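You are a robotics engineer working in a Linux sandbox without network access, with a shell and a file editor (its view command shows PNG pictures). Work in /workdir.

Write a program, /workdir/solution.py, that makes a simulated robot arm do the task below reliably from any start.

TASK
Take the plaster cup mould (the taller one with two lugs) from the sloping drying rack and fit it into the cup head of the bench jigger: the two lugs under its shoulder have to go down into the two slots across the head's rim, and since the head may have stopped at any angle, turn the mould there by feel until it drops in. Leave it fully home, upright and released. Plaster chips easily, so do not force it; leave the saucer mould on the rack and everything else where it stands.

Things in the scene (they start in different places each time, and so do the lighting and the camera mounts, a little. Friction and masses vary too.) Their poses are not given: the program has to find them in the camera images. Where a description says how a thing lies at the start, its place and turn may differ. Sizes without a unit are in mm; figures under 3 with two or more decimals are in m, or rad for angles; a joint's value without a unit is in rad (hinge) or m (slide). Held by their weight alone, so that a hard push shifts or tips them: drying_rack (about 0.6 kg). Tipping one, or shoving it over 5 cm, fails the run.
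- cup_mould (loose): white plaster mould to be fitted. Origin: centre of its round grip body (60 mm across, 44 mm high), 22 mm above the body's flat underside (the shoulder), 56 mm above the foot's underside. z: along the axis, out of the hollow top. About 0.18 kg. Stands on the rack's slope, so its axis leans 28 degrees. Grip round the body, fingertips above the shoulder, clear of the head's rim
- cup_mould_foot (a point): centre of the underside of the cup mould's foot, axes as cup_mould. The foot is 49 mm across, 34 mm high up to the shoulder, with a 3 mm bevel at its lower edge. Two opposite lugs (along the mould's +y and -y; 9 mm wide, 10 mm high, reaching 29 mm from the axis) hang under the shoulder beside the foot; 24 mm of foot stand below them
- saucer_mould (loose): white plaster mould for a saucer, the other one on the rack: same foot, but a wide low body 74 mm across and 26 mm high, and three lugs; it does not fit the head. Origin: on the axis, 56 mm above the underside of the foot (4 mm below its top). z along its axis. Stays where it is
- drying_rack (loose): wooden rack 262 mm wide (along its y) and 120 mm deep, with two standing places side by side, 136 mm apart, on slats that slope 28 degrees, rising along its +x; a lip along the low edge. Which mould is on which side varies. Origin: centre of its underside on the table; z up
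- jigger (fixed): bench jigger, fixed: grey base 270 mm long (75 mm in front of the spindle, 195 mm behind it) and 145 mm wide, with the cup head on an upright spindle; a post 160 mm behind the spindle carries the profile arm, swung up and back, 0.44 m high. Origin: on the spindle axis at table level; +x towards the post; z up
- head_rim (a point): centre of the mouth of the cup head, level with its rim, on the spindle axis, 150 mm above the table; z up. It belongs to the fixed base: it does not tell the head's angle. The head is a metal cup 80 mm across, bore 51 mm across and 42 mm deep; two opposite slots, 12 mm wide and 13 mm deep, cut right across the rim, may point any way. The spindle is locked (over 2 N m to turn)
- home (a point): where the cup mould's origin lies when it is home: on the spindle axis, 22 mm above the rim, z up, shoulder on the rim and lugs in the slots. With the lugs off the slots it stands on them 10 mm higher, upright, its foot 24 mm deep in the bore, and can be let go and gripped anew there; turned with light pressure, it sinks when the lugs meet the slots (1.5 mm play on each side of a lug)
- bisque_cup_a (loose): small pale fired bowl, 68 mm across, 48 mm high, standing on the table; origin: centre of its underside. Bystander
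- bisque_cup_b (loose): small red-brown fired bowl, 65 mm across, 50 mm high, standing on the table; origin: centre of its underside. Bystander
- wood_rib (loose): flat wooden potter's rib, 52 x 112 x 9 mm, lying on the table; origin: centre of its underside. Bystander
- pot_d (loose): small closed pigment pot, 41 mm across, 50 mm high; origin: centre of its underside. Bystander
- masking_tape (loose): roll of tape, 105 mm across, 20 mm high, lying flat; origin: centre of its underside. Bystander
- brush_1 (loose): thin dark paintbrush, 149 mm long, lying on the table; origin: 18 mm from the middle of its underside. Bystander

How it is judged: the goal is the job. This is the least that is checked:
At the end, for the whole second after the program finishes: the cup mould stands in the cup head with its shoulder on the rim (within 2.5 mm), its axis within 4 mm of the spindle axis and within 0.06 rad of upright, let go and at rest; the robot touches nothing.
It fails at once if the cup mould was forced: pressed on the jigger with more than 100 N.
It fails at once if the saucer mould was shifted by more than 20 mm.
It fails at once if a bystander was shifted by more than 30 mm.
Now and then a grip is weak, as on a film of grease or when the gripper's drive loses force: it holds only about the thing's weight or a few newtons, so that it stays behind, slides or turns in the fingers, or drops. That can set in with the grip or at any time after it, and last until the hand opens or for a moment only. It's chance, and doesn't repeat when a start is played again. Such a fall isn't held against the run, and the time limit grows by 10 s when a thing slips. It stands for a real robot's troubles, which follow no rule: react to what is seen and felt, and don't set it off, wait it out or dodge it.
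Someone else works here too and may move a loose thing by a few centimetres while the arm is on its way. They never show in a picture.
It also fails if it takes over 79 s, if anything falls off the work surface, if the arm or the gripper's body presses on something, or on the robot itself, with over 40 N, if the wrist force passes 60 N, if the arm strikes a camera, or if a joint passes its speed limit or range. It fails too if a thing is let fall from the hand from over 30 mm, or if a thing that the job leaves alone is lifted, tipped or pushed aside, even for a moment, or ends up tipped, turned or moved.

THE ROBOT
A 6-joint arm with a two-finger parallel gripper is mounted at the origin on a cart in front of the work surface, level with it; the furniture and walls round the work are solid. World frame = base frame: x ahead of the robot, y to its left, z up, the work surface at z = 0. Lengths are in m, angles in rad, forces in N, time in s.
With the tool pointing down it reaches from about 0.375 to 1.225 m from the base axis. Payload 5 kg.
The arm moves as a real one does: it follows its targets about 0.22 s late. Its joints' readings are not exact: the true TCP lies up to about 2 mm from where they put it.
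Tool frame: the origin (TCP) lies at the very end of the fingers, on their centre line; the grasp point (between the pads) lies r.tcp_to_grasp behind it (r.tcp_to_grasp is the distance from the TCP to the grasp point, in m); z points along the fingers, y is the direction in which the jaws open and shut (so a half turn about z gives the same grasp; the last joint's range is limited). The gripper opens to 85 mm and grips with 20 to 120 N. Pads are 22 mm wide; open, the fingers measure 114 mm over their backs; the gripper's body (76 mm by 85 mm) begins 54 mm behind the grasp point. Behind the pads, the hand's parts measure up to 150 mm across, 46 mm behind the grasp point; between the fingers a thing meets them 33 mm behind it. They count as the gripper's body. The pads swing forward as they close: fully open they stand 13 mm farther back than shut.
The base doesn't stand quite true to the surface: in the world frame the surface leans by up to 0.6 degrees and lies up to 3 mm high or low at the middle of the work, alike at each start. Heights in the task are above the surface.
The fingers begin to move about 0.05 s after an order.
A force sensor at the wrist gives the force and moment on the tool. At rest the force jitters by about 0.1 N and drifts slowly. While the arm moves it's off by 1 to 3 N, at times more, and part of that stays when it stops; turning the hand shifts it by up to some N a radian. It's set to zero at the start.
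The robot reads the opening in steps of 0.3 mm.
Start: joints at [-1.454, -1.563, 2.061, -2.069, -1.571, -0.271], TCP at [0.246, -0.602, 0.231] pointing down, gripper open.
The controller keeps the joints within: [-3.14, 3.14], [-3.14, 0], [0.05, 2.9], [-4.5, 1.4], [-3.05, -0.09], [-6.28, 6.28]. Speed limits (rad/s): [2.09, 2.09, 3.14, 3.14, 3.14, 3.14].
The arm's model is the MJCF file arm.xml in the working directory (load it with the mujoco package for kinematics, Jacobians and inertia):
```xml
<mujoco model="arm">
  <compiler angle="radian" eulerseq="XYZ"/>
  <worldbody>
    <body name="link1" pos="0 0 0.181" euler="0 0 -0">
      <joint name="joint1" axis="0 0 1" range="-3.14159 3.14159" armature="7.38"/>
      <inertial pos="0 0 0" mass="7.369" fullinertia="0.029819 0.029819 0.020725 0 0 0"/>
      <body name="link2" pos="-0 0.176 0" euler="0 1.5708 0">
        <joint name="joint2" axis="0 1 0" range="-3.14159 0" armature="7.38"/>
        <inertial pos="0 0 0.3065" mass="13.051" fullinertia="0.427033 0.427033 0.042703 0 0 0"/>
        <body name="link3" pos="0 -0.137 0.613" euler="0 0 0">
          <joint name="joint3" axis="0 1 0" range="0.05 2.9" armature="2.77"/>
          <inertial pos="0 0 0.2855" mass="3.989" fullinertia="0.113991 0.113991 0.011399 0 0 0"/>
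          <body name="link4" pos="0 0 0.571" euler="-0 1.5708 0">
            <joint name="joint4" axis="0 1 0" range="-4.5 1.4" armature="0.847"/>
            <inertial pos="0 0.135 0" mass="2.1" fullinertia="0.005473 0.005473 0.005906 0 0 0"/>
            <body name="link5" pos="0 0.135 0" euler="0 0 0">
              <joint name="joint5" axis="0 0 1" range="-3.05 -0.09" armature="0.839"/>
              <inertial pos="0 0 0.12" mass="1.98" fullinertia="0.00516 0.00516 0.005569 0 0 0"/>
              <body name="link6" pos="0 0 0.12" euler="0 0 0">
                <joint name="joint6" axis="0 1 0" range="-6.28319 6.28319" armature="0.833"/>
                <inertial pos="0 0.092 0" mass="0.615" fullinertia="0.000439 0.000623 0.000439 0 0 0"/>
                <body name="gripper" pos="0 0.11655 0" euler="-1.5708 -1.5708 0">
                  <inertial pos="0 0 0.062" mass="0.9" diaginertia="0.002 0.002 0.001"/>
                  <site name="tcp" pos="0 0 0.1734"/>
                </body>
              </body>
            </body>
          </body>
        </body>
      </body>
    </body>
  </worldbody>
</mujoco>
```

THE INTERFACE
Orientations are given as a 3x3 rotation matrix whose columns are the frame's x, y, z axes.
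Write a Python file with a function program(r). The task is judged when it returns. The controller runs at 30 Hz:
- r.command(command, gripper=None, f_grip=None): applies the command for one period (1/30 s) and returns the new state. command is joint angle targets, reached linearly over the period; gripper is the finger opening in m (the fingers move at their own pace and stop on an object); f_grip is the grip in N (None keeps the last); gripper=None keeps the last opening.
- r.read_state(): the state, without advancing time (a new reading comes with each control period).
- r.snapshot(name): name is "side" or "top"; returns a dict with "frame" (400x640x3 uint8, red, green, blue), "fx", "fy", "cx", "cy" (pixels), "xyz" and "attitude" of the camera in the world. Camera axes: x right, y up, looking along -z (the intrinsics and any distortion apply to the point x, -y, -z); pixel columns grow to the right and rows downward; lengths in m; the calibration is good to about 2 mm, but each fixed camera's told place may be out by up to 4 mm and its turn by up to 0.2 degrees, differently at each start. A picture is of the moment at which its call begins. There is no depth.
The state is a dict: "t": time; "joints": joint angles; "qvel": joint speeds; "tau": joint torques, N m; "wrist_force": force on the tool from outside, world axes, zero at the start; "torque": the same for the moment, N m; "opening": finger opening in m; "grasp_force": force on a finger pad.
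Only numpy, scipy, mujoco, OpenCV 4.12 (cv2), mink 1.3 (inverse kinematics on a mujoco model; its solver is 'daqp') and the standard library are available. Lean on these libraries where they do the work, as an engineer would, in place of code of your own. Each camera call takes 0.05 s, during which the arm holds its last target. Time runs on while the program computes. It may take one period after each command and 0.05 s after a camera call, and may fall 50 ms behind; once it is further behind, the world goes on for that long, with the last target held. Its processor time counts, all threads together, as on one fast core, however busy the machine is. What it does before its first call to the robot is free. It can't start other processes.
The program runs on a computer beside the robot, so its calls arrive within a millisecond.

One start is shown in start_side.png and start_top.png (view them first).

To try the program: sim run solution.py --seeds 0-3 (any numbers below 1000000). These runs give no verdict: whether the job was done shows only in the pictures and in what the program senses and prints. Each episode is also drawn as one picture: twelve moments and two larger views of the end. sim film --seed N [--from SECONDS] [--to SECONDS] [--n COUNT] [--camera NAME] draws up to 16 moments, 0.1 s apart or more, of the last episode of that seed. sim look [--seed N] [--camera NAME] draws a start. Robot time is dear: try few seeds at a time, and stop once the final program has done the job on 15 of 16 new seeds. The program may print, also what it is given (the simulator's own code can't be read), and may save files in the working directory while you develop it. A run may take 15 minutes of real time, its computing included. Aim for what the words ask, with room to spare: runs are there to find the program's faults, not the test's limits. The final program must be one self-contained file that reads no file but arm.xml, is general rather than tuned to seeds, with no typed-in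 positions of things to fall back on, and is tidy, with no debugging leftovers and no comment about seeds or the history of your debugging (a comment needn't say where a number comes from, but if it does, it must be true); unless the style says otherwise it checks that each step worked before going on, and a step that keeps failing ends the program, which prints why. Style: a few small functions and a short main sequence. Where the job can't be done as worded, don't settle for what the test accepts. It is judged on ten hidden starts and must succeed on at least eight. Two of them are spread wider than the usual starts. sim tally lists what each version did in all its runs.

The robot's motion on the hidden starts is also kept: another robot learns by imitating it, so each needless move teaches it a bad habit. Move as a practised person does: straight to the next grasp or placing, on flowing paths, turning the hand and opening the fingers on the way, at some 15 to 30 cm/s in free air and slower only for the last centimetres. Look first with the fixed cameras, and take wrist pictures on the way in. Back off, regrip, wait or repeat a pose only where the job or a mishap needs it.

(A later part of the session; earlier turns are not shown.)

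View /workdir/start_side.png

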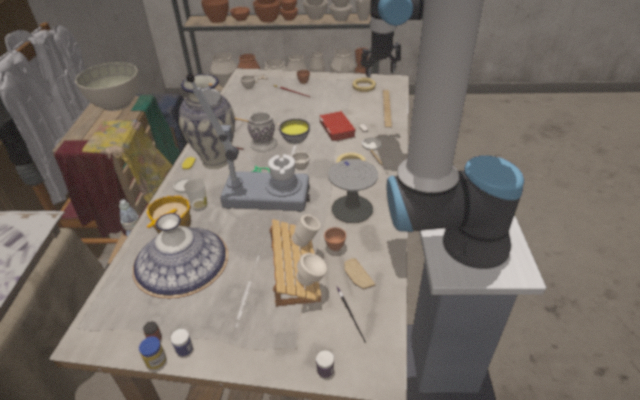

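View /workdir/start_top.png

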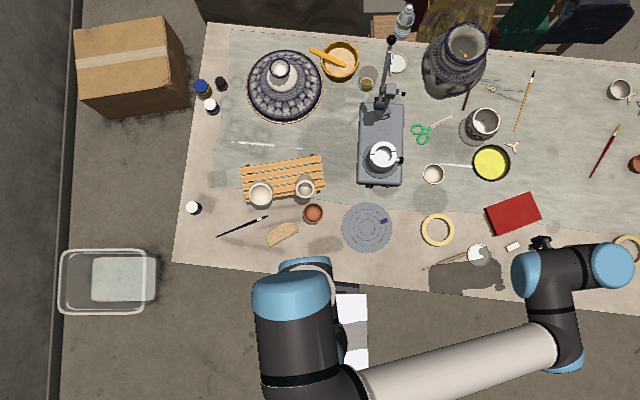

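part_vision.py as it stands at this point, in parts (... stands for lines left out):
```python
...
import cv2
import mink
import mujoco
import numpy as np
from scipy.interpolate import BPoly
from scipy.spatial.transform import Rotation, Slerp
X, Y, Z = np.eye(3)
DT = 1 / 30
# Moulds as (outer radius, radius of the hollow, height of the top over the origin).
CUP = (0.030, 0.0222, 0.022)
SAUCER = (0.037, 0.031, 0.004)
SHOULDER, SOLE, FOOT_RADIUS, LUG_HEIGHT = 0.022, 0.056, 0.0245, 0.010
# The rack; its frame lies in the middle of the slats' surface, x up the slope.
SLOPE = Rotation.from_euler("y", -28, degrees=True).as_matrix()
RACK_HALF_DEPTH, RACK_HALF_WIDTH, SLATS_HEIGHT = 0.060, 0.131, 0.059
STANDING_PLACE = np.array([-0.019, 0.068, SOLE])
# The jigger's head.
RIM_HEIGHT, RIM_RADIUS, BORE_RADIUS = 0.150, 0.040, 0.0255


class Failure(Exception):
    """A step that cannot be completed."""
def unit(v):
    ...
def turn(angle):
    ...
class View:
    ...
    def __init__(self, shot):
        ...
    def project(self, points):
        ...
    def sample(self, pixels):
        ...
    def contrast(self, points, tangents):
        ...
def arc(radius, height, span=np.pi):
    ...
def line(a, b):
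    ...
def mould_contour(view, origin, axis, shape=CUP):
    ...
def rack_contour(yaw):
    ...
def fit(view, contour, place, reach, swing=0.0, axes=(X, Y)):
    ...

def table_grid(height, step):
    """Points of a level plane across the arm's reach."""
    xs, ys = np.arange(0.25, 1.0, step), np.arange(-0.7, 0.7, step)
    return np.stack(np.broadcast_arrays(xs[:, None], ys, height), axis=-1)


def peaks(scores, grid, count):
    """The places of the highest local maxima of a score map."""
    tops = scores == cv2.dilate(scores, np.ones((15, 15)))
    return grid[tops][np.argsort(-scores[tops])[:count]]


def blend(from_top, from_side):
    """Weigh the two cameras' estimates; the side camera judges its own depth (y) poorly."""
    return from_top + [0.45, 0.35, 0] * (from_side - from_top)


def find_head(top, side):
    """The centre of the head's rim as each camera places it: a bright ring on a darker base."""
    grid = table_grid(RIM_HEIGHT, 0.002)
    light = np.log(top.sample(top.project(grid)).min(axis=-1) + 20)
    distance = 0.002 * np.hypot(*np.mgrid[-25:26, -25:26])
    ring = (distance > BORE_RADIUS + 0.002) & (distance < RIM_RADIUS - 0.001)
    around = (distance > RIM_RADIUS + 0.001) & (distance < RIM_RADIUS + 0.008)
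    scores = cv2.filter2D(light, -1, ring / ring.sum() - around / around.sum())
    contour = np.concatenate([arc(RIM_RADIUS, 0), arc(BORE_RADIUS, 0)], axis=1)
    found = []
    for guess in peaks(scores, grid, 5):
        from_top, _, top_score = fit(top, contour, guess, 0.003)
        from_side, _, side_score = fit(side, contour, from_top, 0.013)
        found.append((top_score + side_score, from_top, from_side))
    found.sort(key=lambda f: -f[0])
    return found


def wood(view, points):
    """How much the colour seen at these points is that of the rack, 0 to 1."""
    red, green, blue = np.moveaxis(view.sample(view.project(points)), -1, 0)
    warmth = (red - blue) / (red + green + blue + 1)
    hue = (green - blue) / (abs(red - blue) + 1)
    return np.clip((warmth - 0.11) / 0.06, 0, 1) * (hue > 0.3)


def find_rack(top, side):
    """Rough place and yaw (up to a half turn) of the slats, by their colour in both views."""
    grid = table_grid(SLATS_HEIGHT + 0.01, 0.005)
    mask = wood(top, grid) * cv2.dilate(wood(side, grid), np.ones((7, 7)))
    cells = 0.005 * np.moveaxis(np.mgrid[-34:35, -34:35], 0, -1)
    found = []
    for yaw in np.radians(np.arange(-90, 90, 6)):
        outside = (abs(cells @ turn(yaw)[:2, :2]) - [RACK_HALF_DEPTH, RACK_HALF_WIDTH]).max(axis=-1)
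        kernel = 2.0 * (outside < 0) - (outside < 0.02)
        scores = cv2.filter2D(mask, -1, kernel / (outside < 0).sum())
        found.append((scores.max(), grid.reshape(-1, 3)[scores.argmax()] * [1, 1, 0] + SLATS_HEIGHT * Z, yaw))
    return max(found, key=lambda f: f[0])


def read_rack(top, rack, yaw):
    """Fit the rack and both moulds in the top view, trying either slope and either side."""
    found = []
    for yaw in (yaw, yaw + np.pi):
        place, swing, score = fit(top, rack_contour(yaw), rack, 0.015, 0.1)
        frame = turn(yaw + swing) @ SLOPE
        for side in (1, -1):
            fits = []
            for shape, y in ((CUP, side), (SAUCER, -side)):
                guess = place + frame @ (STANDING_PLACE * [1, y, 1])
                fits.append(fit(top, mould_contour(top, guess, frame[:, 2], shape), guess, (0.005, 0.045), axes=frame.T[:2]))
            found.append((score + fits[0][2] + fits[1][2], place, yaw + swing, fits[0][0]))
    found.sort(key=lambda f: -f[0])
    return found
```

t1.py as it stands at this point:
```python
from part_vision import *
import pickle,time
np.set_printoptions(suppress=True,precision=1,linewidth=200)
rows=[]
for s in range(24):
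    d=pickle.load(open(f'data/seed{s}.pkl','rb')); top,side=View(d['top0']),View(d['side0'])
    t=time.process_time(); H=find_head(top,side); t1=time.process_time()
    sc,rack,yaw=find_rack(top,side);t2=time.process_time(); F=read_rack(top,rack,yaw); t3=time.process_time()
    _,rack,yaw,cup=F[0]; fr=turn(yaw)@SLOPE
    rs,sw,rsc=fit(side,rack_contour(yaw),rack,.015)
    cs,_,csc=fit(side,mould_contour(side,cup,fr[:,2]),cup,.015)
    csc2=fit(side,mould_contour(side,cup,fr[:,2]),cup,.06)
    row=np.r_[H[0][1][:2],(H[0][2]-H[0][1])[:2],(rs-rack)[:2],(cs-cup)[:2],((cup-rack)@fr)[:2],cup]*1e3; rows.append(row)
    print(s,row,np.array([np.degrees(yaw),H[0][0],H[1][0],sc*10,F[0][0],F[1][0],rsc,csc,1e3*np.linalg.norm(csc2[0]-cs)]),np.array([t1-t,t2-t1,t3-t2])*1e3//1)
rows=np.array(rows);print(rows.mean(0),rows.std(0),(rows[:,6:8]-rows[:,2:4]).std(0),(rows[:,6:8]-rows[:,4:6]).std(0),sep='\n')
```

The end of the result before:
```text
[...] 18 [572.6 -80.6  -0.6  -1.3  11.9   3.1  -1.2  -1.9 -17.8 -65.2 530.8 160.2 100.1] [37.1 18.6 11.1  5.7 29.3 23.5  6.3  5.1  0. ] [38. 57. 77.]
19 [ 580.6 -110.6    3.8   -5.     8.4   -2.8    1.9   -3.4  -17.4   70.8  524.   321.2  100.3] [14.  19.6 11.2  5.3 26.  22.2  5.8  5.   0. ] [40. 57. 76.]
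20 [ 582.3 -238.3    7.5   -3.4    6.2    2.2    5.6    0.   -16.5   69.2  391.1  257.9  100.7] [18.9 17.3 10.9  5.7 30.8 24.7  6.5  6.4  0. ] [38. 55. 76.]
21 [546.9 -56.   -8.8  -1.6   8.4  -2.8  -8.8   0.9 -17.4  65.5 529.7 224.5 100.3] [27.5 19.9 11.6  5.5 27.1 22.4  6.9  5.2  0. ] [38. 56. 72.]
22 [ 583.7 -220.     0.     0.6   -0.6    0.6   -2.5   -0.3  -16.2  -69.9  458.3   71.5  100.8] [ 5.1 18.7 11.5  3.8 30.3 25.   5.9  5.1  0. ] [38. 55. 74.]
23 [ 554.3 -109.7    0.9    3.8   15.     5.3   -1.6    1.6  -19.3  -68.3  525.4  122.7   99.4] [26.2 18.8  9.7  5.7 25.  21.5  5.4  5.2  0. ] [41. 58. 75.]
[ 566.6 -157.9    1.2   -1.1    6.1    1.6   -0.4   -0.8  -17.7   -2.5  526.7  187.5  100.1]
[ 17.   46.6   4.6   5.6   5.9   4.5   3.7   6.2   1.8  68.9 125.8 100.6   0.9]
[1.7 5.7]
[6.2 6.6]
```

```bash
cd /workdir; python - <<'E'
s=open('part_vision.py').read()
i=s.index('def blend(')
s=s[:i]+'''def blend(from_top, from_side):
    """Weigh the two cameras' estimates; the side camera judges its own depth (y) poorly."""
    return from_top + [0.5, 0.25, 0] * (from_side - from_top)


def find_head(top, side):
    """The centre of the head's rim: a bright ring on a darker base, seen by both cameras."""
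    grid = table_grid(RIM_HEIGHT, 0.002)
    light = np.log(top.sample(top.project(grid)).min(axis=-1) + 20)
    distance = 0.002 * np.hypot(*np.mgrid[-25:26, -25:26])
    ring = (distance > BORE_RADIUS + 0.002) & (distance < RIM_RADIUS - 0.001)
    around = (distance > RIM_RADIUS + 0.001) & (distance < RIM_RADIUS + 0.008)
    scores = cv2.filter2D(light, -1, ring / ring.sum() - around / around.sum())
    contour = np.concatenate([arc(RIM_RADIUS, 0), arc(BORE_RADIUS, 0)], axis=1)
    found = []
    for cell in peaks(scores, 3):
        from_top, _, top_score = fit(top, contour, grid[cell], 0.003)
        from_side, _, side_score = fit(side, contour, from_top, (0.015, 0.02))
        found.append((top_score + side_score, from_top, from_side))
    score, from_top, from_side = max(found, key=lambda f: f[0])
    if score < 13:
        raise Failure("the jigger's head is not to be seen")
    return from_top, from_side


def wood(view, points):
    """How much the colour seen at these points is that of the rack, 0 to 1."""
    red, green, blue = np.moveaxis(view.sample(view.project(points)), -1, 0)
    warmth = (red - blue) / (red + green + blue + 1)
    hue = (green - blue) / (abs(red - blue) + 1)
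    return np.clip((warmth - 0.11) / 0.06, 0, 1) * (hue > 0.3)


def find_rack(top, side):
    """Place and yaw of the slats, by their colour in both views and then by their edges."""
    grid = table_grid(SLATS_HEIGHT, 0.006)
    mask = wood(top, grid) * cv2.dilate(wood(side, grid), np.ones((7, 7)))
    cells = 0.006 * np.moveaxis(np.mgrid[-29:30, -29:30], 0, -1)
    yaws, scores = np.radians(np.arange(-90, 90, 6)), []
    for yaw in yaws:
        outside = (abs(cells @ turn(yaw)[:2, :2]) - [RACK_HALF_DEPTH, RACK_HALF_WIDTH]).max(axis=-1)
        scores.append(cv2.filter2D(mask, -1, 2.0 * (outside < 0) - (outside < 0.02)))
    found = []
    for cell in peaks(np.max(scores, axis=0), 3):
        yaw = yaws[np.argmax([s[cell] for s in scores])]
        place, swing, score = fit(top, rack_contour(yaw), grid[cell], 0.015, 0.1)
        found.append((score, place, yaw + swing))
    return max(found, key=lambda f: f[0])[1:]


def find_on_rack(top, rack, yaw):
    """The cup mould's origin and how well it fits, trying the two moulds either way round."""
    frame = turn(yaw) @ SLOPE

    def stand(shape, side):
        guess = rack + frame @ (STANDING_PLACE * [1, side, 1])
        contour = mould_contour(top, guess, frame[:, 2], shape)
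        return fit(top, contour, guess, (0.008, 0.05), axes=frame.T[:2])

    pairs = [(stand(CUP, side), stand(SAUCER, -side)) for side in (1, -1)]
    return max(pairs, key=lambda pair: pair[0][2] + pair[1][2])[0][::2]
'''
s=s.replace('''def peaks(scores, grid, count):
    """The places of the highest local maxima of a score map."""
    tops = scores == cv2.dilate(scores, np.ones((15, 15)))
    return grid[tops][np.argsort(-scores[tops])[:count]]''','''def peaks(scores, count):
    """The cells of the highest local maxima of a score map."""
    tops = scores == cv2.dilate(scores, np.ones((21, 21)))
    return [tuple(cell) for cell in np.argwhere(tops)[np.argsort(-scores[tops])[:count]]]''').replace("-0.019, 0.068","-0.0175, 0.068")
open('part_vision.py','w').write(s)
E
cat > t1.py <<'E'
from part_vision import *
import pickle,time
np.set_printoptions(suppress=True,precision=1,linewidth=200)
rows=[]
for s in range(24):
    d=pickle.load(open(f'data/seed{s}.pkl','rb')); top,side=View(d['top0']),View(d['side0'])
    t=time.process_time(); H=find_head(top,side); t1=time.process_time()
    rack,yaw=find_rack(top,side);t2=time.process_time(); cup,sc=find_on_rack(top,rack,yaw); t3=time.process_time()
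    fr=turn(yaw)@SLOPE
    rs,sw,rsc=fit(side,rack_contour(yaw),rack,.015,.1)
    cs,_,csc=fit(side,mould_contour(side,cup,fr[:,2]),cup,.02)
    csc2=fit(side,mould_contour(side,cup,fr[:,2]),cup,.06)
    row=np.r_[(H[1]-H[0])[:2],(rs-rack)[:2],(cs-cup)[:2],((cup-rack)@fr)[:2],cup]*1e3; rows.append(row)
    print(s,row,np.array([np.degrees(yaw),np.degrees(sw),sc,rsc,csc,1e3*np.linalg.norm(csc2[0]-cs)]),np.array([t1-t,t2-t1,t3-t2])*1e3//1)
rows=np.array(rows);print(rows.mean(0),rows.std(0),(rows[:,4:6]-rows[:,0:2]).std(0),sep='\n')
E
OMP_NUM_THREADS=1 python t1.py
cat > part_arm.py <<'E'


# ---------------------------------------------------------------- moving

class Arm:
    """Cartesian commands and readings. pos and rot are the commanded pose of the TCP."""

    MAX_STEP = 0.8 * np.array([2.09, 2.09, 3.14, 3.14, 3.14, 3.14]) * DT

    def __init__(self, robot):
        model = mujoco.MjModel.from_xml_path("arm.xml")
        self.robot = robot
        self.target, self.actual = mink.Configuration(model), mink.Configuration(model)
        self.task = mink.FrameTask("tcp", "site", position_cost=1.0, orientation_cost=0.3)
        self.state = robot.read_state()
        self.target.update(self.state["joints"])
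        self.pos, self.rot = self.pose()
        self.bias = np.zeros(6)

    def pose(self):
        self.actual.update(self.state["joints"])
        tcp = self.actual.get_transform_frame_to_world("tcp", "site")
        return tcp.translation(), tcp.rotation().as_matrix()

    def wrench(self):
        return np.r_[self.state["wrist_force"], self.state["torque"]] - self.bias

    def look(self, camera):
        return View(self.robot.snapshot(camera))

    def step(self, pos, rot, **hand):
        self.pos, self.rot = pos, rot
        before = self.target.q
        self.task.set_target(mink.SE3.from_rotation_and_translation(mink.SO3.from_matrix(rot), pos))
        for _ in range(2):
            self.target.integrate_inplace(mink.solve_ik(self.target, [self.task], DT, "daqp", 1e-6), DT)
        change = self.target.q - before
        self.target.update(before + change / max(1, *abs(change) / self.MAX_STEP))
        self.state = self.robot.command(self.target.q, **hand)

    def hold(self, seconds, **hand):
        for _ in range(round(seconds / DT)):
            self.step(self.pos, self.rot, **hand)

    def follow(self, points, rot, speed=0.28, end_speed=0.0, turning=(0.0, 0.85), **hand):
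        """Run along a path, turning the hand on the way. Yields the distance left after each period."""
        run = np.r_[0, np.cumsum(np.linalg.norm(np.diff(points, axis=0), axis=1))]
        left = run[-1] - run
        pace = np.minimum(speed, np.sqrt(np.minimum(2 * 0.6 * run, end_speed ** 2 + 2 * 0.35 * left)))
        times = np.r_[0, np.cumsum(2 * np.diff(run) / (pace[1:] + pace[:-1]))]
        attitude = Slerp([0, 1], Rotation.from_matrix([self.rot, rot]))
        start, t = self.robot.read_state()["t"], 0.0
        while t < times[-1]:
            t = min(t + 2.5 * DT, self.robot.read_state()["t"] - start + DT)
            done = np.interp(t, times, run)
            u = np.interp(done / run[-1], turning, (0, 1))
            self.step(np.array([np.interp(done, run, p) for p in points.T]),
                      attitude(u * u * (3 - 2 * u)).as_matrix(), **hand)
            yield run[-1] - done


def curve(*controls):
    """Points along the Bezier curve with these control points."""
    return BPoly(np.array(controls)[:, None], [0, 1])(np.linspace(0, 1, 150))
E
cat > logger.py <<'E'


import pickle as _pk, time as _tm
class _Rec:
    def __init__(s,r): s.r=r; s.log=[]; s.shots=[]; s.notes=[]; s.tcp_to_grasp=r.tcp_to_grasp
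    def read_state(s): return s.r.read_state()
    def command(s,q,**k):
        st=s.r.command(q,**k); s.log.append((np.array(q),k,st)); return st
    def snapshot(s,n):
        t=s.r.read_state()['t']; d=s.r.snapshot(n); s.shots.append((t,n,d)); return d
_prog=program
def note(*a):
    np.set_printoptions(suppress=True,precision=4,linewidth=200)
    print('%.2f'%_R.r.read_state()['t'],*a)
def program(r):
    global _R
    _R=_Rec(r)
    try: _prog(_R)
    finally:
        n=f'/workdir/logs/{_tm.time_ns()}.pkl'; _pk.dump((_R.log,_R.shots),open(n,'wb')); print(n)
E
cat > exp1.py <<'E'


def program(r):
    arm=Arm(r); top,side=arm.look('top'),arm.look('side')
    H=find_head(top,side); head=blend(*H); rack,yaw=find_rack(top,side); cup,_=find_on_rack(top,rack,yaw)
    fr=turn(yaw)@SLOPE; ax=fr[:,2]
    cs=fit(side,mould_contour(side,cup,ax),cup,.02)[0]; cup=blend(cup,cs)
    note(head,cup,yaw)
    rot=max((fr*[1,-1,-1],fr*[-1,1,-1]),key=lambda R:np.trace(R.T@arm.rot))
    g=cup+ax*(0.003-r.tcp_to_grasp)
    pts=np.r_[curve(arm.pos,arm.pos+.3*(g-arm.pos)*[1,1,0]+[.1,0,.1],g+ax*.22,g+ax*.06),curve(g+ax*.06,g)[1:]]
    marks=[.6,.4,.25,.15,.08]
    for left in arm.follow(pts,rot):
        if marks and left<marks[0]:
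            marks.pop(0); v=arm.look('side'); note(left,fit(v,mould_contour(v,cs,ax),cs,.01)[0]-cs)
    arm.hold(.3); arm.look('side'); arm.look('top')
    arm.hold(.7,gripper=0.0,f_grip=40); note(arm.state['opening'],arm.state['grasp_force'],arm.wrench()); arm.look('side')
    up=turn(yaw)@fr.T@rot
    over=head+Z*(SOLE+0.003-r.tcp_to_grasp+.008)
    pts=np.r_[curve(g,g+ax*.025),curve(g+ax*.025,g+ax*.08,g+ax*.06+Z*.18,over+Z*.1,over+Z*.01)[1:],curve(over+Z*.01,over)[1:]]
    for left in arm.follow(pts,up,turning=(.1,.8)): pass
    arm.hold(.5); arm.look('side'); arm.look('top'); note(arm.wrench()); arm.bias=arm.wrench()
    while arm.wrench()[2]<6 and arm.pos[2]>over[2]-.05:
        f=arm.wrench()
        arm.step(arm.pos+DT*(np.r_[f[:2]*.0002,-.006]),arm.rot)
    arm.hold(.6); note(arm.pose()[0]-over,arm.pos-over,arm.wrench()); arm.look('side')
    if arm.pos[2]<over[2]-.02:
        for i in range(240):
            f=arm.wrench()
            arm.step(arm.pos+DT*(np.r_[f[:2]*.0002,np.clip((f[2]-10)*.0002,-.005,.005)]),turn(.45*DT)@arm.rot)
            if abs(f[5])>.5: break
        arm.hold(.5); note(i,arm.pose()[0]-over,arm.wrench())
        while arm.wrench()[2]<15 and arm.pos[2]>over[2]-.05:
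            f=arm.wrench()
            arm.step(arm.pos+DT*(np.r_[f[:2]*.0002,-.006]),turn(f[5]*.1*DT)@arm.rot)
        arm.hold(.3); note(arm.pose()[0]-over,arm.wrench())
    arm.hold(.5,gripper=.085)
    for _ in arm.follow(curve(arm.pos,arm.pos+Z*.1),arm.rot): pass
    arm.hold(.3); arm.look('side')
E
cat > plot.py <<'E'
import sys,pickle,glob,numpy as np,mujoco,cv2
def load(f):
    log,shots=pickle.load(open(f,'rb'))
    m=mujoco.MjModel.from_xml_path('arm.xml'); d=mujoco.MjData(m)
    def fk(q):
        d.qpos[:]=q; mujoco.mj_kinematics(m,d); R=d.site_xmat[0].reshape(3,3); return np.r_[d.site_xpos[0],np.arctan2(R[1,0],R[0,0])]
    L=dict(t=np.array([s['t'] for _,_,s in log]),c=np.array([fk(q) for q,_,_ in log]),p=np.array([fk(s['joints']) for _,_,s in log]))
    for k in('c','p'): L[k][:,3]=np.unwrap(L[k][:,3])
    for k in('wrist_force','torque','opening','grasp_force','qvel'): L[k]=np.array([s[k] for _,_,s in log])
    return L,shots
def panel(t,ys,name,W=1500,H=170):
    im=np.full((H,W,3),255,np.uint8); ys=np.array(ys); lo,hi=ys.min(),ys.max()+1e-9
    for v in np.linspace(lo,hi,5):
        y=int(H-10-(v-lo)/(hi-lo)*(H-25)); cv2.line(im,(60,y),(W,y),(225,)*3); cv2.putText(im,'%.3g'%v,(0,y+4),0,.4,(0,0,0))
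    for v in np.arange(np.ceil(t[0]),t[-1]):
        x=int(60+(v-t[0])/(t[-1]-t[0])*(W-65)); cv2.line(im,(x,0),(x,H),(225,)*3); cv2.putText(im,'%d'%v,(x,H-1),0,.4,(0,0,0))
    for y,c in zip(ys,[(0,0,255),(0,160,0),(255,0,0),(0,0,0),(200,0,200),(0,150,200)]):
        cv2.polylines(im,[np.c_[60+(t-t[0])/(t[-1]-t[0])*(W-65),H-10-(y-lo)/(hi-lo)*(H-25)].astype(np.int32)],False,c,1,cv2.LINE_AA)
    cv2.putText(im,name,(70,12),0,.5,(0,0,0)); return im
if __name__=='__main__':
    f=sorted(glob.glob('logs/*.pkl'))[int(sys.argv[1])] if len(sys.argv[1])<5 else sys.argv[1]
    L,_=load(f); a,b=(float(x) for x in sys.argv[2:4]) if len(sys.argv)>2 else (0,999)
    k=(L['t']>=a)&(L['t']<=b); L={n:v[k] for n,v in L.items()}; t=L['t']; p,c=L['p'],L['c']
    sp=np.linalg.norm(np.gradient(p[:,:3],t,axis=0),axis=1)
    P=[panel(t,L['wrist_force'].T,'F'),panel(t,L['torque'].T,'T'),panel(t,[p[:,2]*1e3,c[:,2]*1e3],'z, cmd'),panel(t,np.r_[(p-p[-1]).T[:2],(c-p[-1]).T[:2]]*1e3,'x y cx cy'),panel(t,[p[:,3],c[:,3]],'yaw'),panel(t,[L['opening']*1e3,L['grasp_force']],'open, grip'),panel(t,[sp],'speed')]
    cv2.imwrite('pics/plot.png',np.vstack(P))
E
mkdir -p logs; cat part_vision.py part_arm.py exp1.py logger.py > dev.py; sim run dev.py --seeds 0 && python plot.py -1
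```

```text
0 [  3.4  -9.7  16.2  -5.6   2.2  -7.8 -17.8 -64.9 479.  121.1 100.1] [19.4 -0.4 10.5  6.2  4.5  0. ] [ 51. 127.  19.]
1 [ -5.3   9.1  -4.1   8.1  -6.2   5.9 -17.5 -71.1 573.4  72.9 100.2] [13.3 -1.3 10.4  5.4  5.   0. ] [ 47. 132.  21.]
2 [ -0.3  -4.7   3.8   4.4   0.6  -1.3 -17.2 -67.4 559.3 169.6 100.4] [46.2 -0.7 10.4  6.3  4.9  0. ] [ 42. 138.  20.]
3 [  1.9  10.    1.2   8.1   0.    6.9 -17.2  68.3 528.2 270.2 100.4] [ 8.6  0.2 10.4  5.4  4.7  0. ] [ 45. 133.  24.]
4 [  2.5  -2.5   8.1  -1.6  -0.6  -1.3 -15.6  68.9 420.2 192.4 101.1] [18.7 -2.  11.2  7.1  6.1  0. ] [ 42. 124.  22.]
5 [  6.9   1.6   7.2   2.2   4.1   0.3 -16.6  70.8 473.6 190.1 100.7] [28.2  0.4 12.2  5.6  4.7  0. ] [ 41. 127.  20.]
6 [ -1.9   2.2  15.9  10.3  -1.2   0.  -17.2 -63.6 574.7 138.5 100.4] [44.4 -1.4 10.3  5.7  4.6  0. ] [ 43. 135.  18.]
7 [ -0.3  -2.5   3.1   1.6  -1.9  -0.3 -16.6  66.4 406.2 270.8 100.7] [20.3 -0.9 11.9  7.3  6.2  0. ] [ 41. 124.  23.]
8 [ -0.3 -11.9   7.8  -5.6  -0.6  -8.8 -17.2 -70.8 542.9 155.6 100.4] [30.  -1.8 12.   6.1  4.9  0. ] [ 43. 128.  19.]
9 [ -2.8  10.    0.    5.6  -3.7   6.2 -17.5 -65.2 500.2 122.4 100.2] [11.6 -1.4 11.5  5.9  5.2  0. ] [ 41. 123.  19.]
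10 [  0.6   4.1  -2.2   4.7  -1.6   1.3 -18.8 -65.8 430.4  62.   99.6] [-7.8 -0.5 10.   4.8  4.1  0. ] [ 42. 123.  19.]
11 [ 13.4  -2.2  15.6   3.4  11.2  -3.8 -15.  -68.9 564.7 -16.4 101.4] [27.9 -0.7  8.8  5.9  5.3  0. ] [ 39. 122.  19.]
12 [  3.1  -2.8   3.4  -1.9   0.9  -2.2 -18.1 -70.8 474.   36.4  99.9] [31.1  0.7 11.7  6.3  5.1  0. ] [ 40. 119.  21.]
13 [ -4.7  -3.1   2.2  -2.2  -5.   -3.8 -17.5  67.4 536.7 130.4 100.2] [27.7 -2.1 10.4  6.7  5.5  0. ] [ 37. 113.  18.]
14 [  5.   -4.4   5.6  -2.5   4.7  -3.8 -15.6 -65.8 492.2 206.  101.1] [ 8.1  0.  10.7  6.4  5.6  0. ] [ 38. 115.  21.]
15 [ -2.5  -0.3  -0.6   0.3  -2.2  -0.6 -17.2  69.9 434.  246.  100.4] [-0.6  0.7 10.7  5.7  5.8  0. ] [ 36. 114.  21.]
16 [  3.4 -10.6   9.7  -5.3   2.8  -6.9 -17.2 -63.9 489.1 138.8 100.4] [26.8 -2.   9.4  5.9  4.2  0. ] [ 43. 121.  21.]
17 [  4.7  -1.9   6.9  -3.1   3.4  -1.9 -18.4  65.2 448.8 175.1  99.8] [ 6.  -1.4 11.3  6.1  5.5  0. ] [ 38. 118.  20.]
18 [ -0.6  -1.3  11.9   3.4  -1.2  -2.2 -17.5 -64.9 530.9 160.4 100.2] [37.1 -0.4 10.8  6.3  5.1  0. ] [ 41. 126.  20.]
19 [  3.8  -5.    8.4  -2.2   1.6  -3.1 -17.5  70.5 524.3 321.  100.2] [13.9  1.8 10.4  5.9  5.   0. ] [ 42. 121.  18.]
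20 [  7.5  -3.4   6.6   1.9   5.6  -0.3 -16.6  69.3 391.1 258.  100.7] [18.9  0.2 11.1  6.5  6.4  0. ] [ 42. 131.  24.]
21 [ -8.8  -1.6   8.4  -2.8  -8.4   0.6 -17.8  65.8 529.5 224.5 100.1] [27.5 -0.2 10.2  6.9  5.3  0. ] [ 45. 129.  20.]
22 [  0.    0.6  -0.9   0.9  -2.5  -0.3 -16.2 -69.6 458.3  71.5 100.8] [ 5.1  0.  11.5  5.9  5.1  0. ] [ 42. 123.  22.]
23 [  0.9   3.8  14.4   5.3  -1.6   1.6 -19.4 -68.3 525.4 122.7  99.3] [26.1 -0.4  8.2  5.4  5.2  0. ] [ 40. 118.  18.]
[  1.2  -1.1   6.2   1.1   0.   -1.1 -17.2 -10.8 495.3 160.  100.4]
[ 4.6  5.6  5.7  4.4  4.1  3.8  1.  66.8 53.1 80.   0.5]
[1.1 2.3]
seed 0: ran (13.93 s, 0.17 s of it while the program computed)
  peaks (forces smoothed over 0.04 s; joint_speed as a share of its limit): {'wrist_N': 9.4, 'joint_speed': 0.38}
  printed:
    0.27 [ 0.596  -0.2451  0.15  ] [0.5703 0.0744 0.1002] 0.23131451023931957
    1.48 0.5942719482059665 [0.     0.0003 0.    ]
    2.20 0.3935959482059665 [0.     0.0009 0.    ]
    2.72 0.24894794820596622 [ 0.     -0.0003  0.    ]
    3.10 0.14159594820596633 [0.     0.0003 0.    ]
    3.35 0.07524833529477493 [0.     0.0003 0.    ]
    5.08 0.059199999999999996 41.5915310382843 [-12.1857  -5.6746   3.3105  -0.2566   1.3827   0.1434]
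    8.07 [-9.1812 -5.0405 -2.3141 -0.1652  0.2979  0.0873]
    10.77 [ 0.     -0.0005 -0.0124] [-0.0001 -0.0001 -0.0126] [ 1.0659 -3.958   1.8323 -1.2217 -0.4228  0.0099]
    /workdir/logs/1799221557917663900.pkl
seed 0 drawn, picture: /workdir/pics/film_25_0.png
1 run
```

View /workdir/pics/plot.png

View /workdir/pics/film_25_0.png

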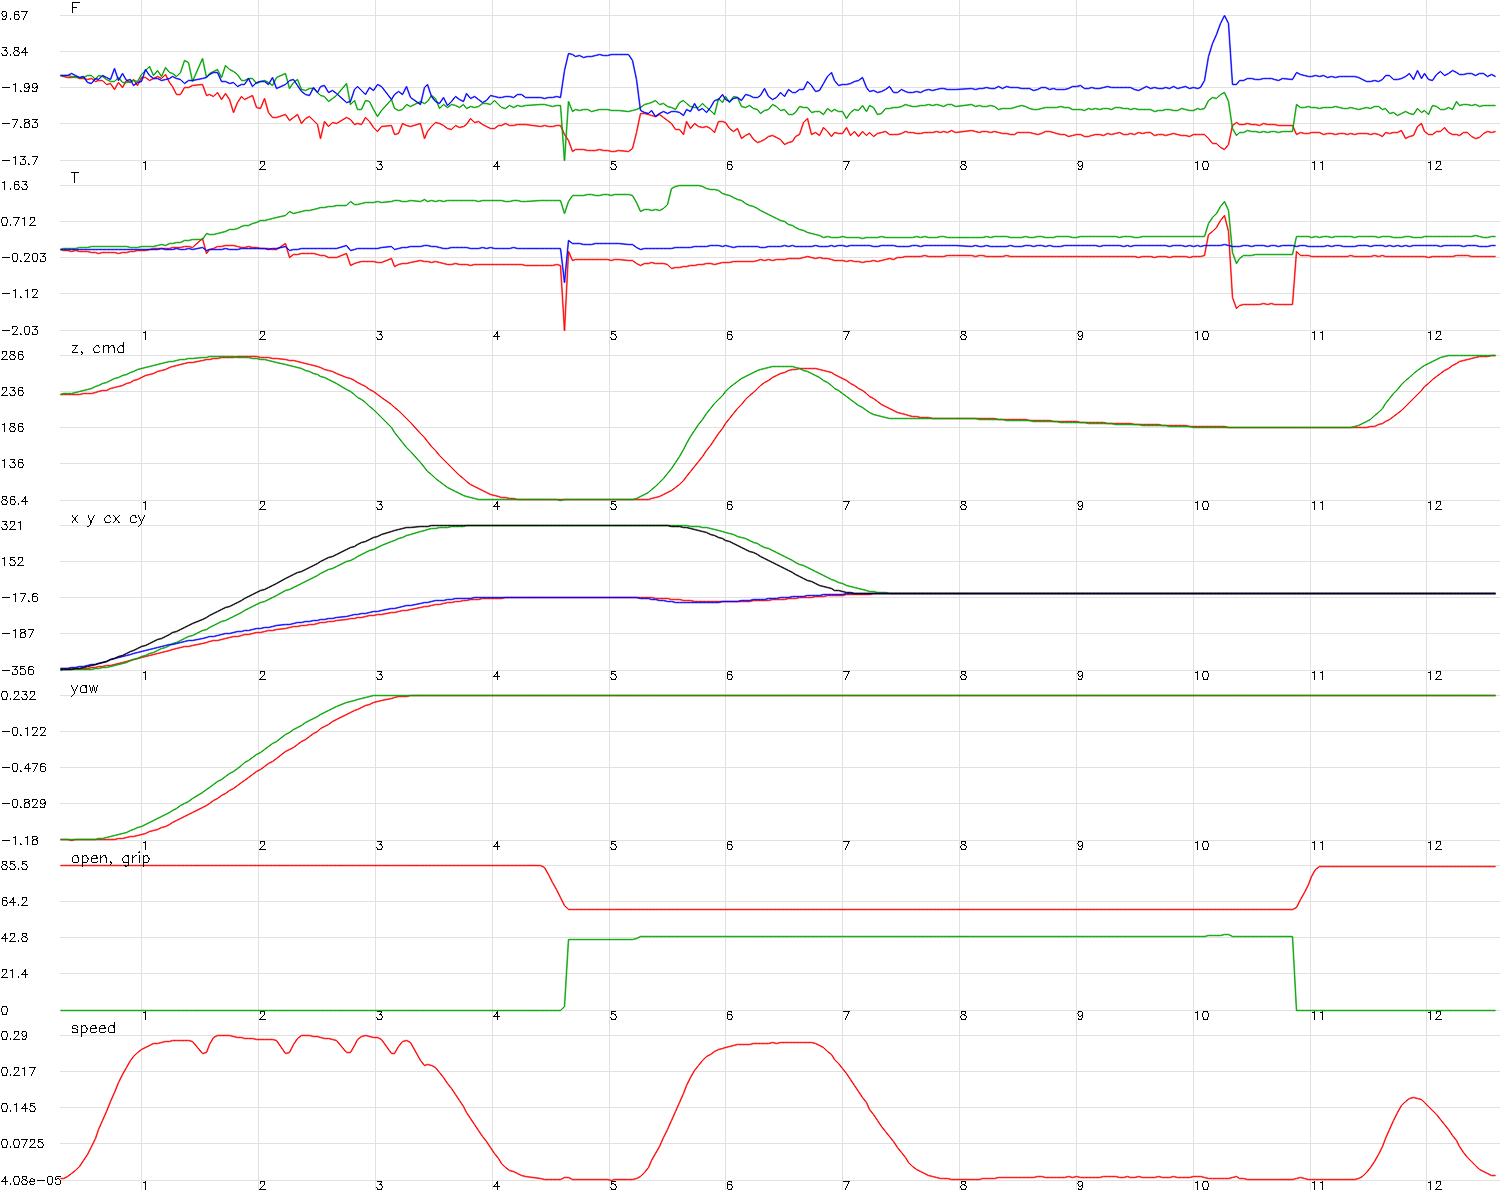

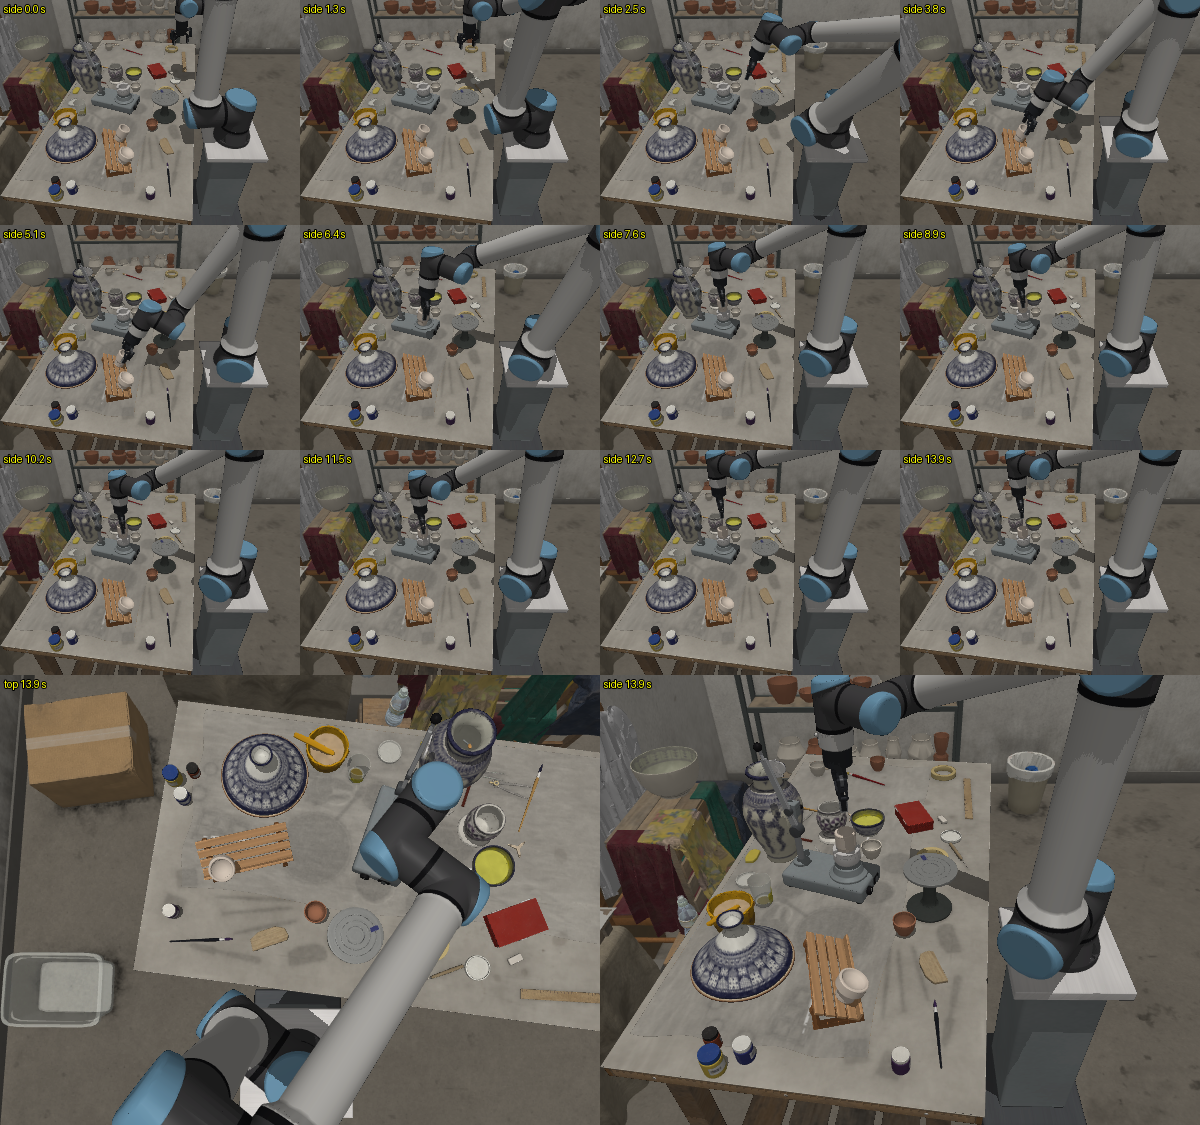

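```bash
cd /workdir; cat > a1.py <<'E'
from plot import *
np.set_printoptions(suppress=True,precision=2,linewidth=200)
f=sorted(glob.glob('logs/*.pkl'))[-1]; L,shots=load(f); t=L['t']
for a,b in((4.3,4.8),(5.1,5.7),(9.95,10.5)):
  for i in np.where((t>a)&(t<b))[0]: print('%.2f'%t[i],L['p'][i,:3]*1e3,L['c'][i,:3]*1e3,L['wrist_force'][i],L['torque'][i],L['opening'][i]*1e3//.1/10,L['grasp_force'][i]//1)
  print()
log,_=pickle.load(open(f,'rb')); m=mujoco.MjModel.from_xml_path('arm.xml'); d=mujoco.MjData(m); Rs=[]
for q,_,s in log:
    d.qpos[:]=s['joints']; mujoco.mj_kinematics(m,d); Rs.append(d.site_xmat[0].reshape(3,3).copy())
Rs=np.array(Rs); k=(t<4.4)|(t>11.1)
for n in('wrist_force','torque'):
    A=(Rs[k]-Rs[0]).reshape(-1,3); b=np.linalg.lstsq(A,L[n][k].ravel(),rcond=None)[0]; print(n,b,(A@b-L[n][k].ravel()).std())
    A=np.c_[A,(Rs[k][:,None,:,:].transpose(0,1,2,3)[:,0]@np.eye(3)).reshape(-1,3)*0]
    print(np.c_[t[k],L[n][k],((Rs[k]-Rs[0])@b)][::14])
T=[cv2.resize(d['frame'][120:280,200:360,::-1],None,fx=4,fy=4,interpolation=cv2.INTER_CUBIC) for tt,n,d in shots if n=='side'][-6:]
cv2.imwrite('pics/z.png',np.vstack([np.hstack(T[:3]),np.hstack(T[3:])]))
E
python a1.py
```

View /workdir/pics/z.png

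```text
4.42 [577.36  76.03  86.58] [577.48  76.06  86.37] [-8.33 -4.79 -3.63] [-0.4   1.24  0.02] 85.5 0.0
4.45 [577.38  76.04  86.52] [577.48  76.06  86.37] [-8.11 -4.79 -3.82] [-0.41  1.23  0.02] 84.0 0.0
4.48 [577.41  76.05  86.49] [577.48  76.06  86.37] [-8.33 -4.85 -3.6 ] [-0.4   1.23  0.03] 79.9 0.0
4.52 [577.43  76.05  86.46] [577.48  76.06  86.37] [-8.31 -4.98 -3.68] [-0.4   1.23  0.02] 75.4 0.0
4.55 [577.44  76.05  86.44] [577.48  76.06  86.37] [-8.13 -4.85 -3.44] [-0.39  1.23  0.03] 71.0 0.0
4.58 [577.44  76.06  86.41] [577.48  76.06  86.37] [-8.11 -4.94 -3.56] [-0.4   1.23  0.03] 66.3 0.0
4.62 [577.46  76.04  86.41] [577.48  76.06  86.37] [ -9.57 -13.66   0.77] [-2.03  0.92 -0.83] 61.5 2.0
4.65 [577.63  76.01  86.61] [577.48  76.06  86.37] [-10.47  -4.32   3.49] [-0.04  1.2   0.23] 59.1 41.0
4.68 [577.65  76.02  86.64] [577.48  76.06  86.37] [-12.26  -5.91   3.36] [-0.29  1.37  0.14] 59.1 41.0
4.72 [577.65  76.02  86.63] [577.48  76.06  86.37] [-11.9   -5.56   3.02] [-0.25  1.36  0.14] 59.1 41.0
4.75 [577.65  76.02  86.63] [577.48  76.06  86.37] [-11.94  -5.76   3.19] [-0.26  1.36  0.15] 59.1 41.0
4.78 [577.66  76.02  86.64] [577.48  76.06  86.37] [-12.05  -5.61   2.9 ] [-0.25  1.36  0.14] 59.1 41.0

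5.17 [577.66  76.02  86.63] [577.32  76.03  86.66] [-12.31  -5.92   3.28] [-0.27  1.39  0.14] 59.1 41.0
5.20 [577.65  76.01  86.64] [576.86  75.92  87.55] [-11.81  -5.63   2.34] [-0.27  1.36  0.13] 59.1 41.0
5.23 [577.62  75.99  86.67] [576.1   75.74  89.02] [-9.31 -5.49 -0.66] [-0.36  1.18  0.06] 59.1 42.0
5.27 [577.46  75.94  86.72] [575.04  75.49  91.08] [-6.16 -5.25 -5.63] [-0.41  0.95 -0.01] 59.1 43.0
5.30 [577.21  75.94  86.98] [573.66  75.16  93.73] [-6.22 -4.65 -6.06] [-0.36  1.01  0.03] 59.1 43.0
5.33 [576.86  75.88  87.54] [571.99  74.77  96.97] [-6.42 -4.52 -6.23] [-0.36  1.01  0.02] 59.1 43.0
5.37 [576.34  75.77  88.46] [570.01  74.3  100.79] [-6.44 -4.41 -5.67] [-0.34  0.99  0.03] 59.1 43.0
5.40 [575.63  75.61  89.77] [567.72  73.76 105.21] [-6.67 -4.03 -6.66] [-0.35  1.    0.02] 59.1 43.0
5.43 [574.71  75.39  91.53] [565.17  73.16 110.24] [-6.31 -4.77 -6.1 ] [-0.34  0.99  0.03] 59.1 43.0
5.47 [573.56  75.11  93.77] [562.78  72.54 116.06] [-6.83 -4.53 -5.89] [-0.35  1.02  0.03] 59.1 43.0
5.50 [572.17  74.75  96.51] [560.65  71.81 122.7 ] [-7.32 -5.12 -6.2 ] [-0.39  1.13  0.02] 59.1 43.0
5.53 [570.57  74.35  99.79] [558.79  70.83 130.06] [-7.72 -5.26 -5.93] [-0.48  1.54  0.02] 59.1 43.0
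5.57 [568.8   73.87 103.62] [557.2   69.47 138.12] [-8.78 -5.5  -5.89] [-0.47  1.58  0.04] 59.1 43.0
5.60 [567.02  73.3  108.09] [555.88  67.58 146.83] [-8.72 -4.43 -5.97] [-0.44  1.6   0.05] 59.1 43.0
5.63 [565.27  72.6  113.21] [554.88  65.13 155.77] [-9.51 -4.09 -6.53] [-0.44  1.61  0.05] 59.1 43.0
5.67 [563.61  71.69 118.95] [554.19  62.15 164.57] [-7.41 -4.53 -5.57] [-0.43  1.6   0.05] 59.1 43.0

9.97 [ 595.77 -245.11  187.97] [ 595.87 -245.23  186.9 ] [-9.92 -5.75 -2.09] [-0.2   0.33  0.1 ] 59.1 43.0
10.00 [ 595.76 -245.11  187.77] [ 595.87 -245.23  186.7 ] [-9.55 -5.65 -1.93] [-0.19  0.33  0.09] 59.1 43.0
10.03 [ 595.76 -245.11  187.56] [ 595.86 -245.23  186.5 ] [-9.59 -5.36 -2.22] [-0.18  0.34  0.1 ] 59.1 43.0
10.07 [ 595.76 -245.11  187.37] [ 595.86 -245.24  186.3 ] [-9.6  -5.53 -1.94] [-0.19  0.34  0.09] 59.1 43.0
10.10 [ 595.75 -245.12  187.16] [ 595.86 -245.24  186.1 ] [-9.53 -5.41 -0.84] [-0.14  0.32  0.1 ] 59.1 43.0
10.13 [ 595.8  -245.15  187.05] [ 595.86 -245.24  185.9 ] [-10.15  -4.02   2.99] [0.36 0.65 0.09] 59.1 43.0
10.17 [ 595.88 -245.2   186.99] [ 595.85 -245.24  185.7 ] [-10.96  -3.66   5.14] [0.45 0.81 0.09] 59.1 43.0
10.20 [ 595.95 -245.24  186.93] [ 595.85 -245.24  185.7 ] [-11.07  -3.69   6.59] [0.54 0.9  0.11] 59.1 44.0
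10.23 [ 596.01 -245.27  186.84] [ 595.85 -245.24  185.7 ] [-11.67  -3.16   8.37] [0.74 1.08 0.11] 59.1 44.0
10.27 [ 596.06 -245.31  186.77] [ 595.85 -245.24  185.7 ] [-12.01  -2.86   9.67] [0.86 1.21 0.12] 59.1 44.0
10.30 [ 596.1  -245.35  186.71] [ 595.85 -245.24  185.7 ] [-11.12  -4.31   8.35] [0.45 0.98 0.1 ] 59.1 44.0
10.33 [ 596.1 -245.4  186.6] [ 595.85 -245.24  185.7 ] [-8.03 -8.6  -1.49] [-1.2  -0.09  0.07] 59.1 43.0
10.37 [ 596.03 -245.48  186.35] [ 595.85 -245.24  185.7 ] [-7.57 -9.76 -1.52] [-1.5  -0.35  0.07] 59.1 43.0
10.40 [ 596.02 -245.51  186.2 ] [ 595.85 -245.24  185.7 ] [-7.89 -9.18 -0.83] [-1.41 -0.22  0.08] 59.1 43.0
10.43 [ 596.01 -245.54  186.12] [ 595.85 -245.24  185.7 ] [-7.88 -9.31 -0.83] [-1.4  -0.15  0.09] 59.1 43.0
10.47 [ 596.   -245.55  186.06] [ 595.85 -245.24  185.7 ] [-7.81 -8.99 -0.61] [-1.38 -0.15  0.09] 59.1 43.0

wrist_force [-6.93 -4.56  0.56] 0.7133642779910877
[[ 0.3  -0.08  0.02 -0.03  0.    0.    0.  ]
 [ 0.77 -2.32 -0.97  1.01 -0.07  0.01 -0.01]
 [ 1.23 -1.16  0.4  -0.53 -1.22  0.13 -0.17]
 [ 1.75 -4.    0.96 -1.37 -3.84 -0.24 -0.75]
 [ 2.27 -7.28 -2.23 -0.84 -6.48 -1.82 -1.76]
 [ 2.78 -7.1  -4.73 -4.19 -7.96 -3.92 -2.74]
 [ 3.3  -8.24 -5.02 -3.53 -8.33 -4.99 -3.16]
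 [ 3.82 -6.95 -5.03 -3.72 -8.34 -5.04 -3.18]
 [ 4.28 -8.   -4.91 -3.57 -8.34 -5.04 -3.19]
 [11.55 -9.42 -5.04 -0.82 -9.39 -5.29  0.  ]
 [12.02 -9.62 -6.35 -0.66 -9.39 -5.29 -0.  ]
 [12.48 -9.32 -4.93  0.22 -9.39 -5.29 -0.  ]]
torque [ 0.44 -0.47  0.03] 0.22937631784147278
[[ 0.3  -0.01 -0.01 -0.01  0.    0.    0.  ]
 [ 0.77 -0.08  0.08  0.01  0.    0.01  0.  ]
 [ 1.23  0.02  0.14  0.    0.03  0.09  0.04]
 [ 1.75  0.1   0.5   0.01  0.03  0.31  0.11]
 [ 2.27 -0.2   0.96 -0.03 -0.07  0.56  0.18]
 [ 2.78 -0.39  1.21 -0.02 -0.23  0.73  0.21]
 [ 3.3  -0.33  1.23  0.08 -0.31  0.78  0.21]
 [ 3.82 -0.4   1.23  0.03 -0.32  0.78  0.21]
 [ 4.28 -0.4   1.21  0.02 -0.32  0.78  0.21]
 [11.55 -0.16  0.32  0.09 -0.28  0.79  0.  ]
 [12.02 -0.2   0.32  0.1  -0.28  0.79 -0.  ]
 [12.48 -0.18  0.31  0.08 -0.28  0.79 -0.  ]]
```

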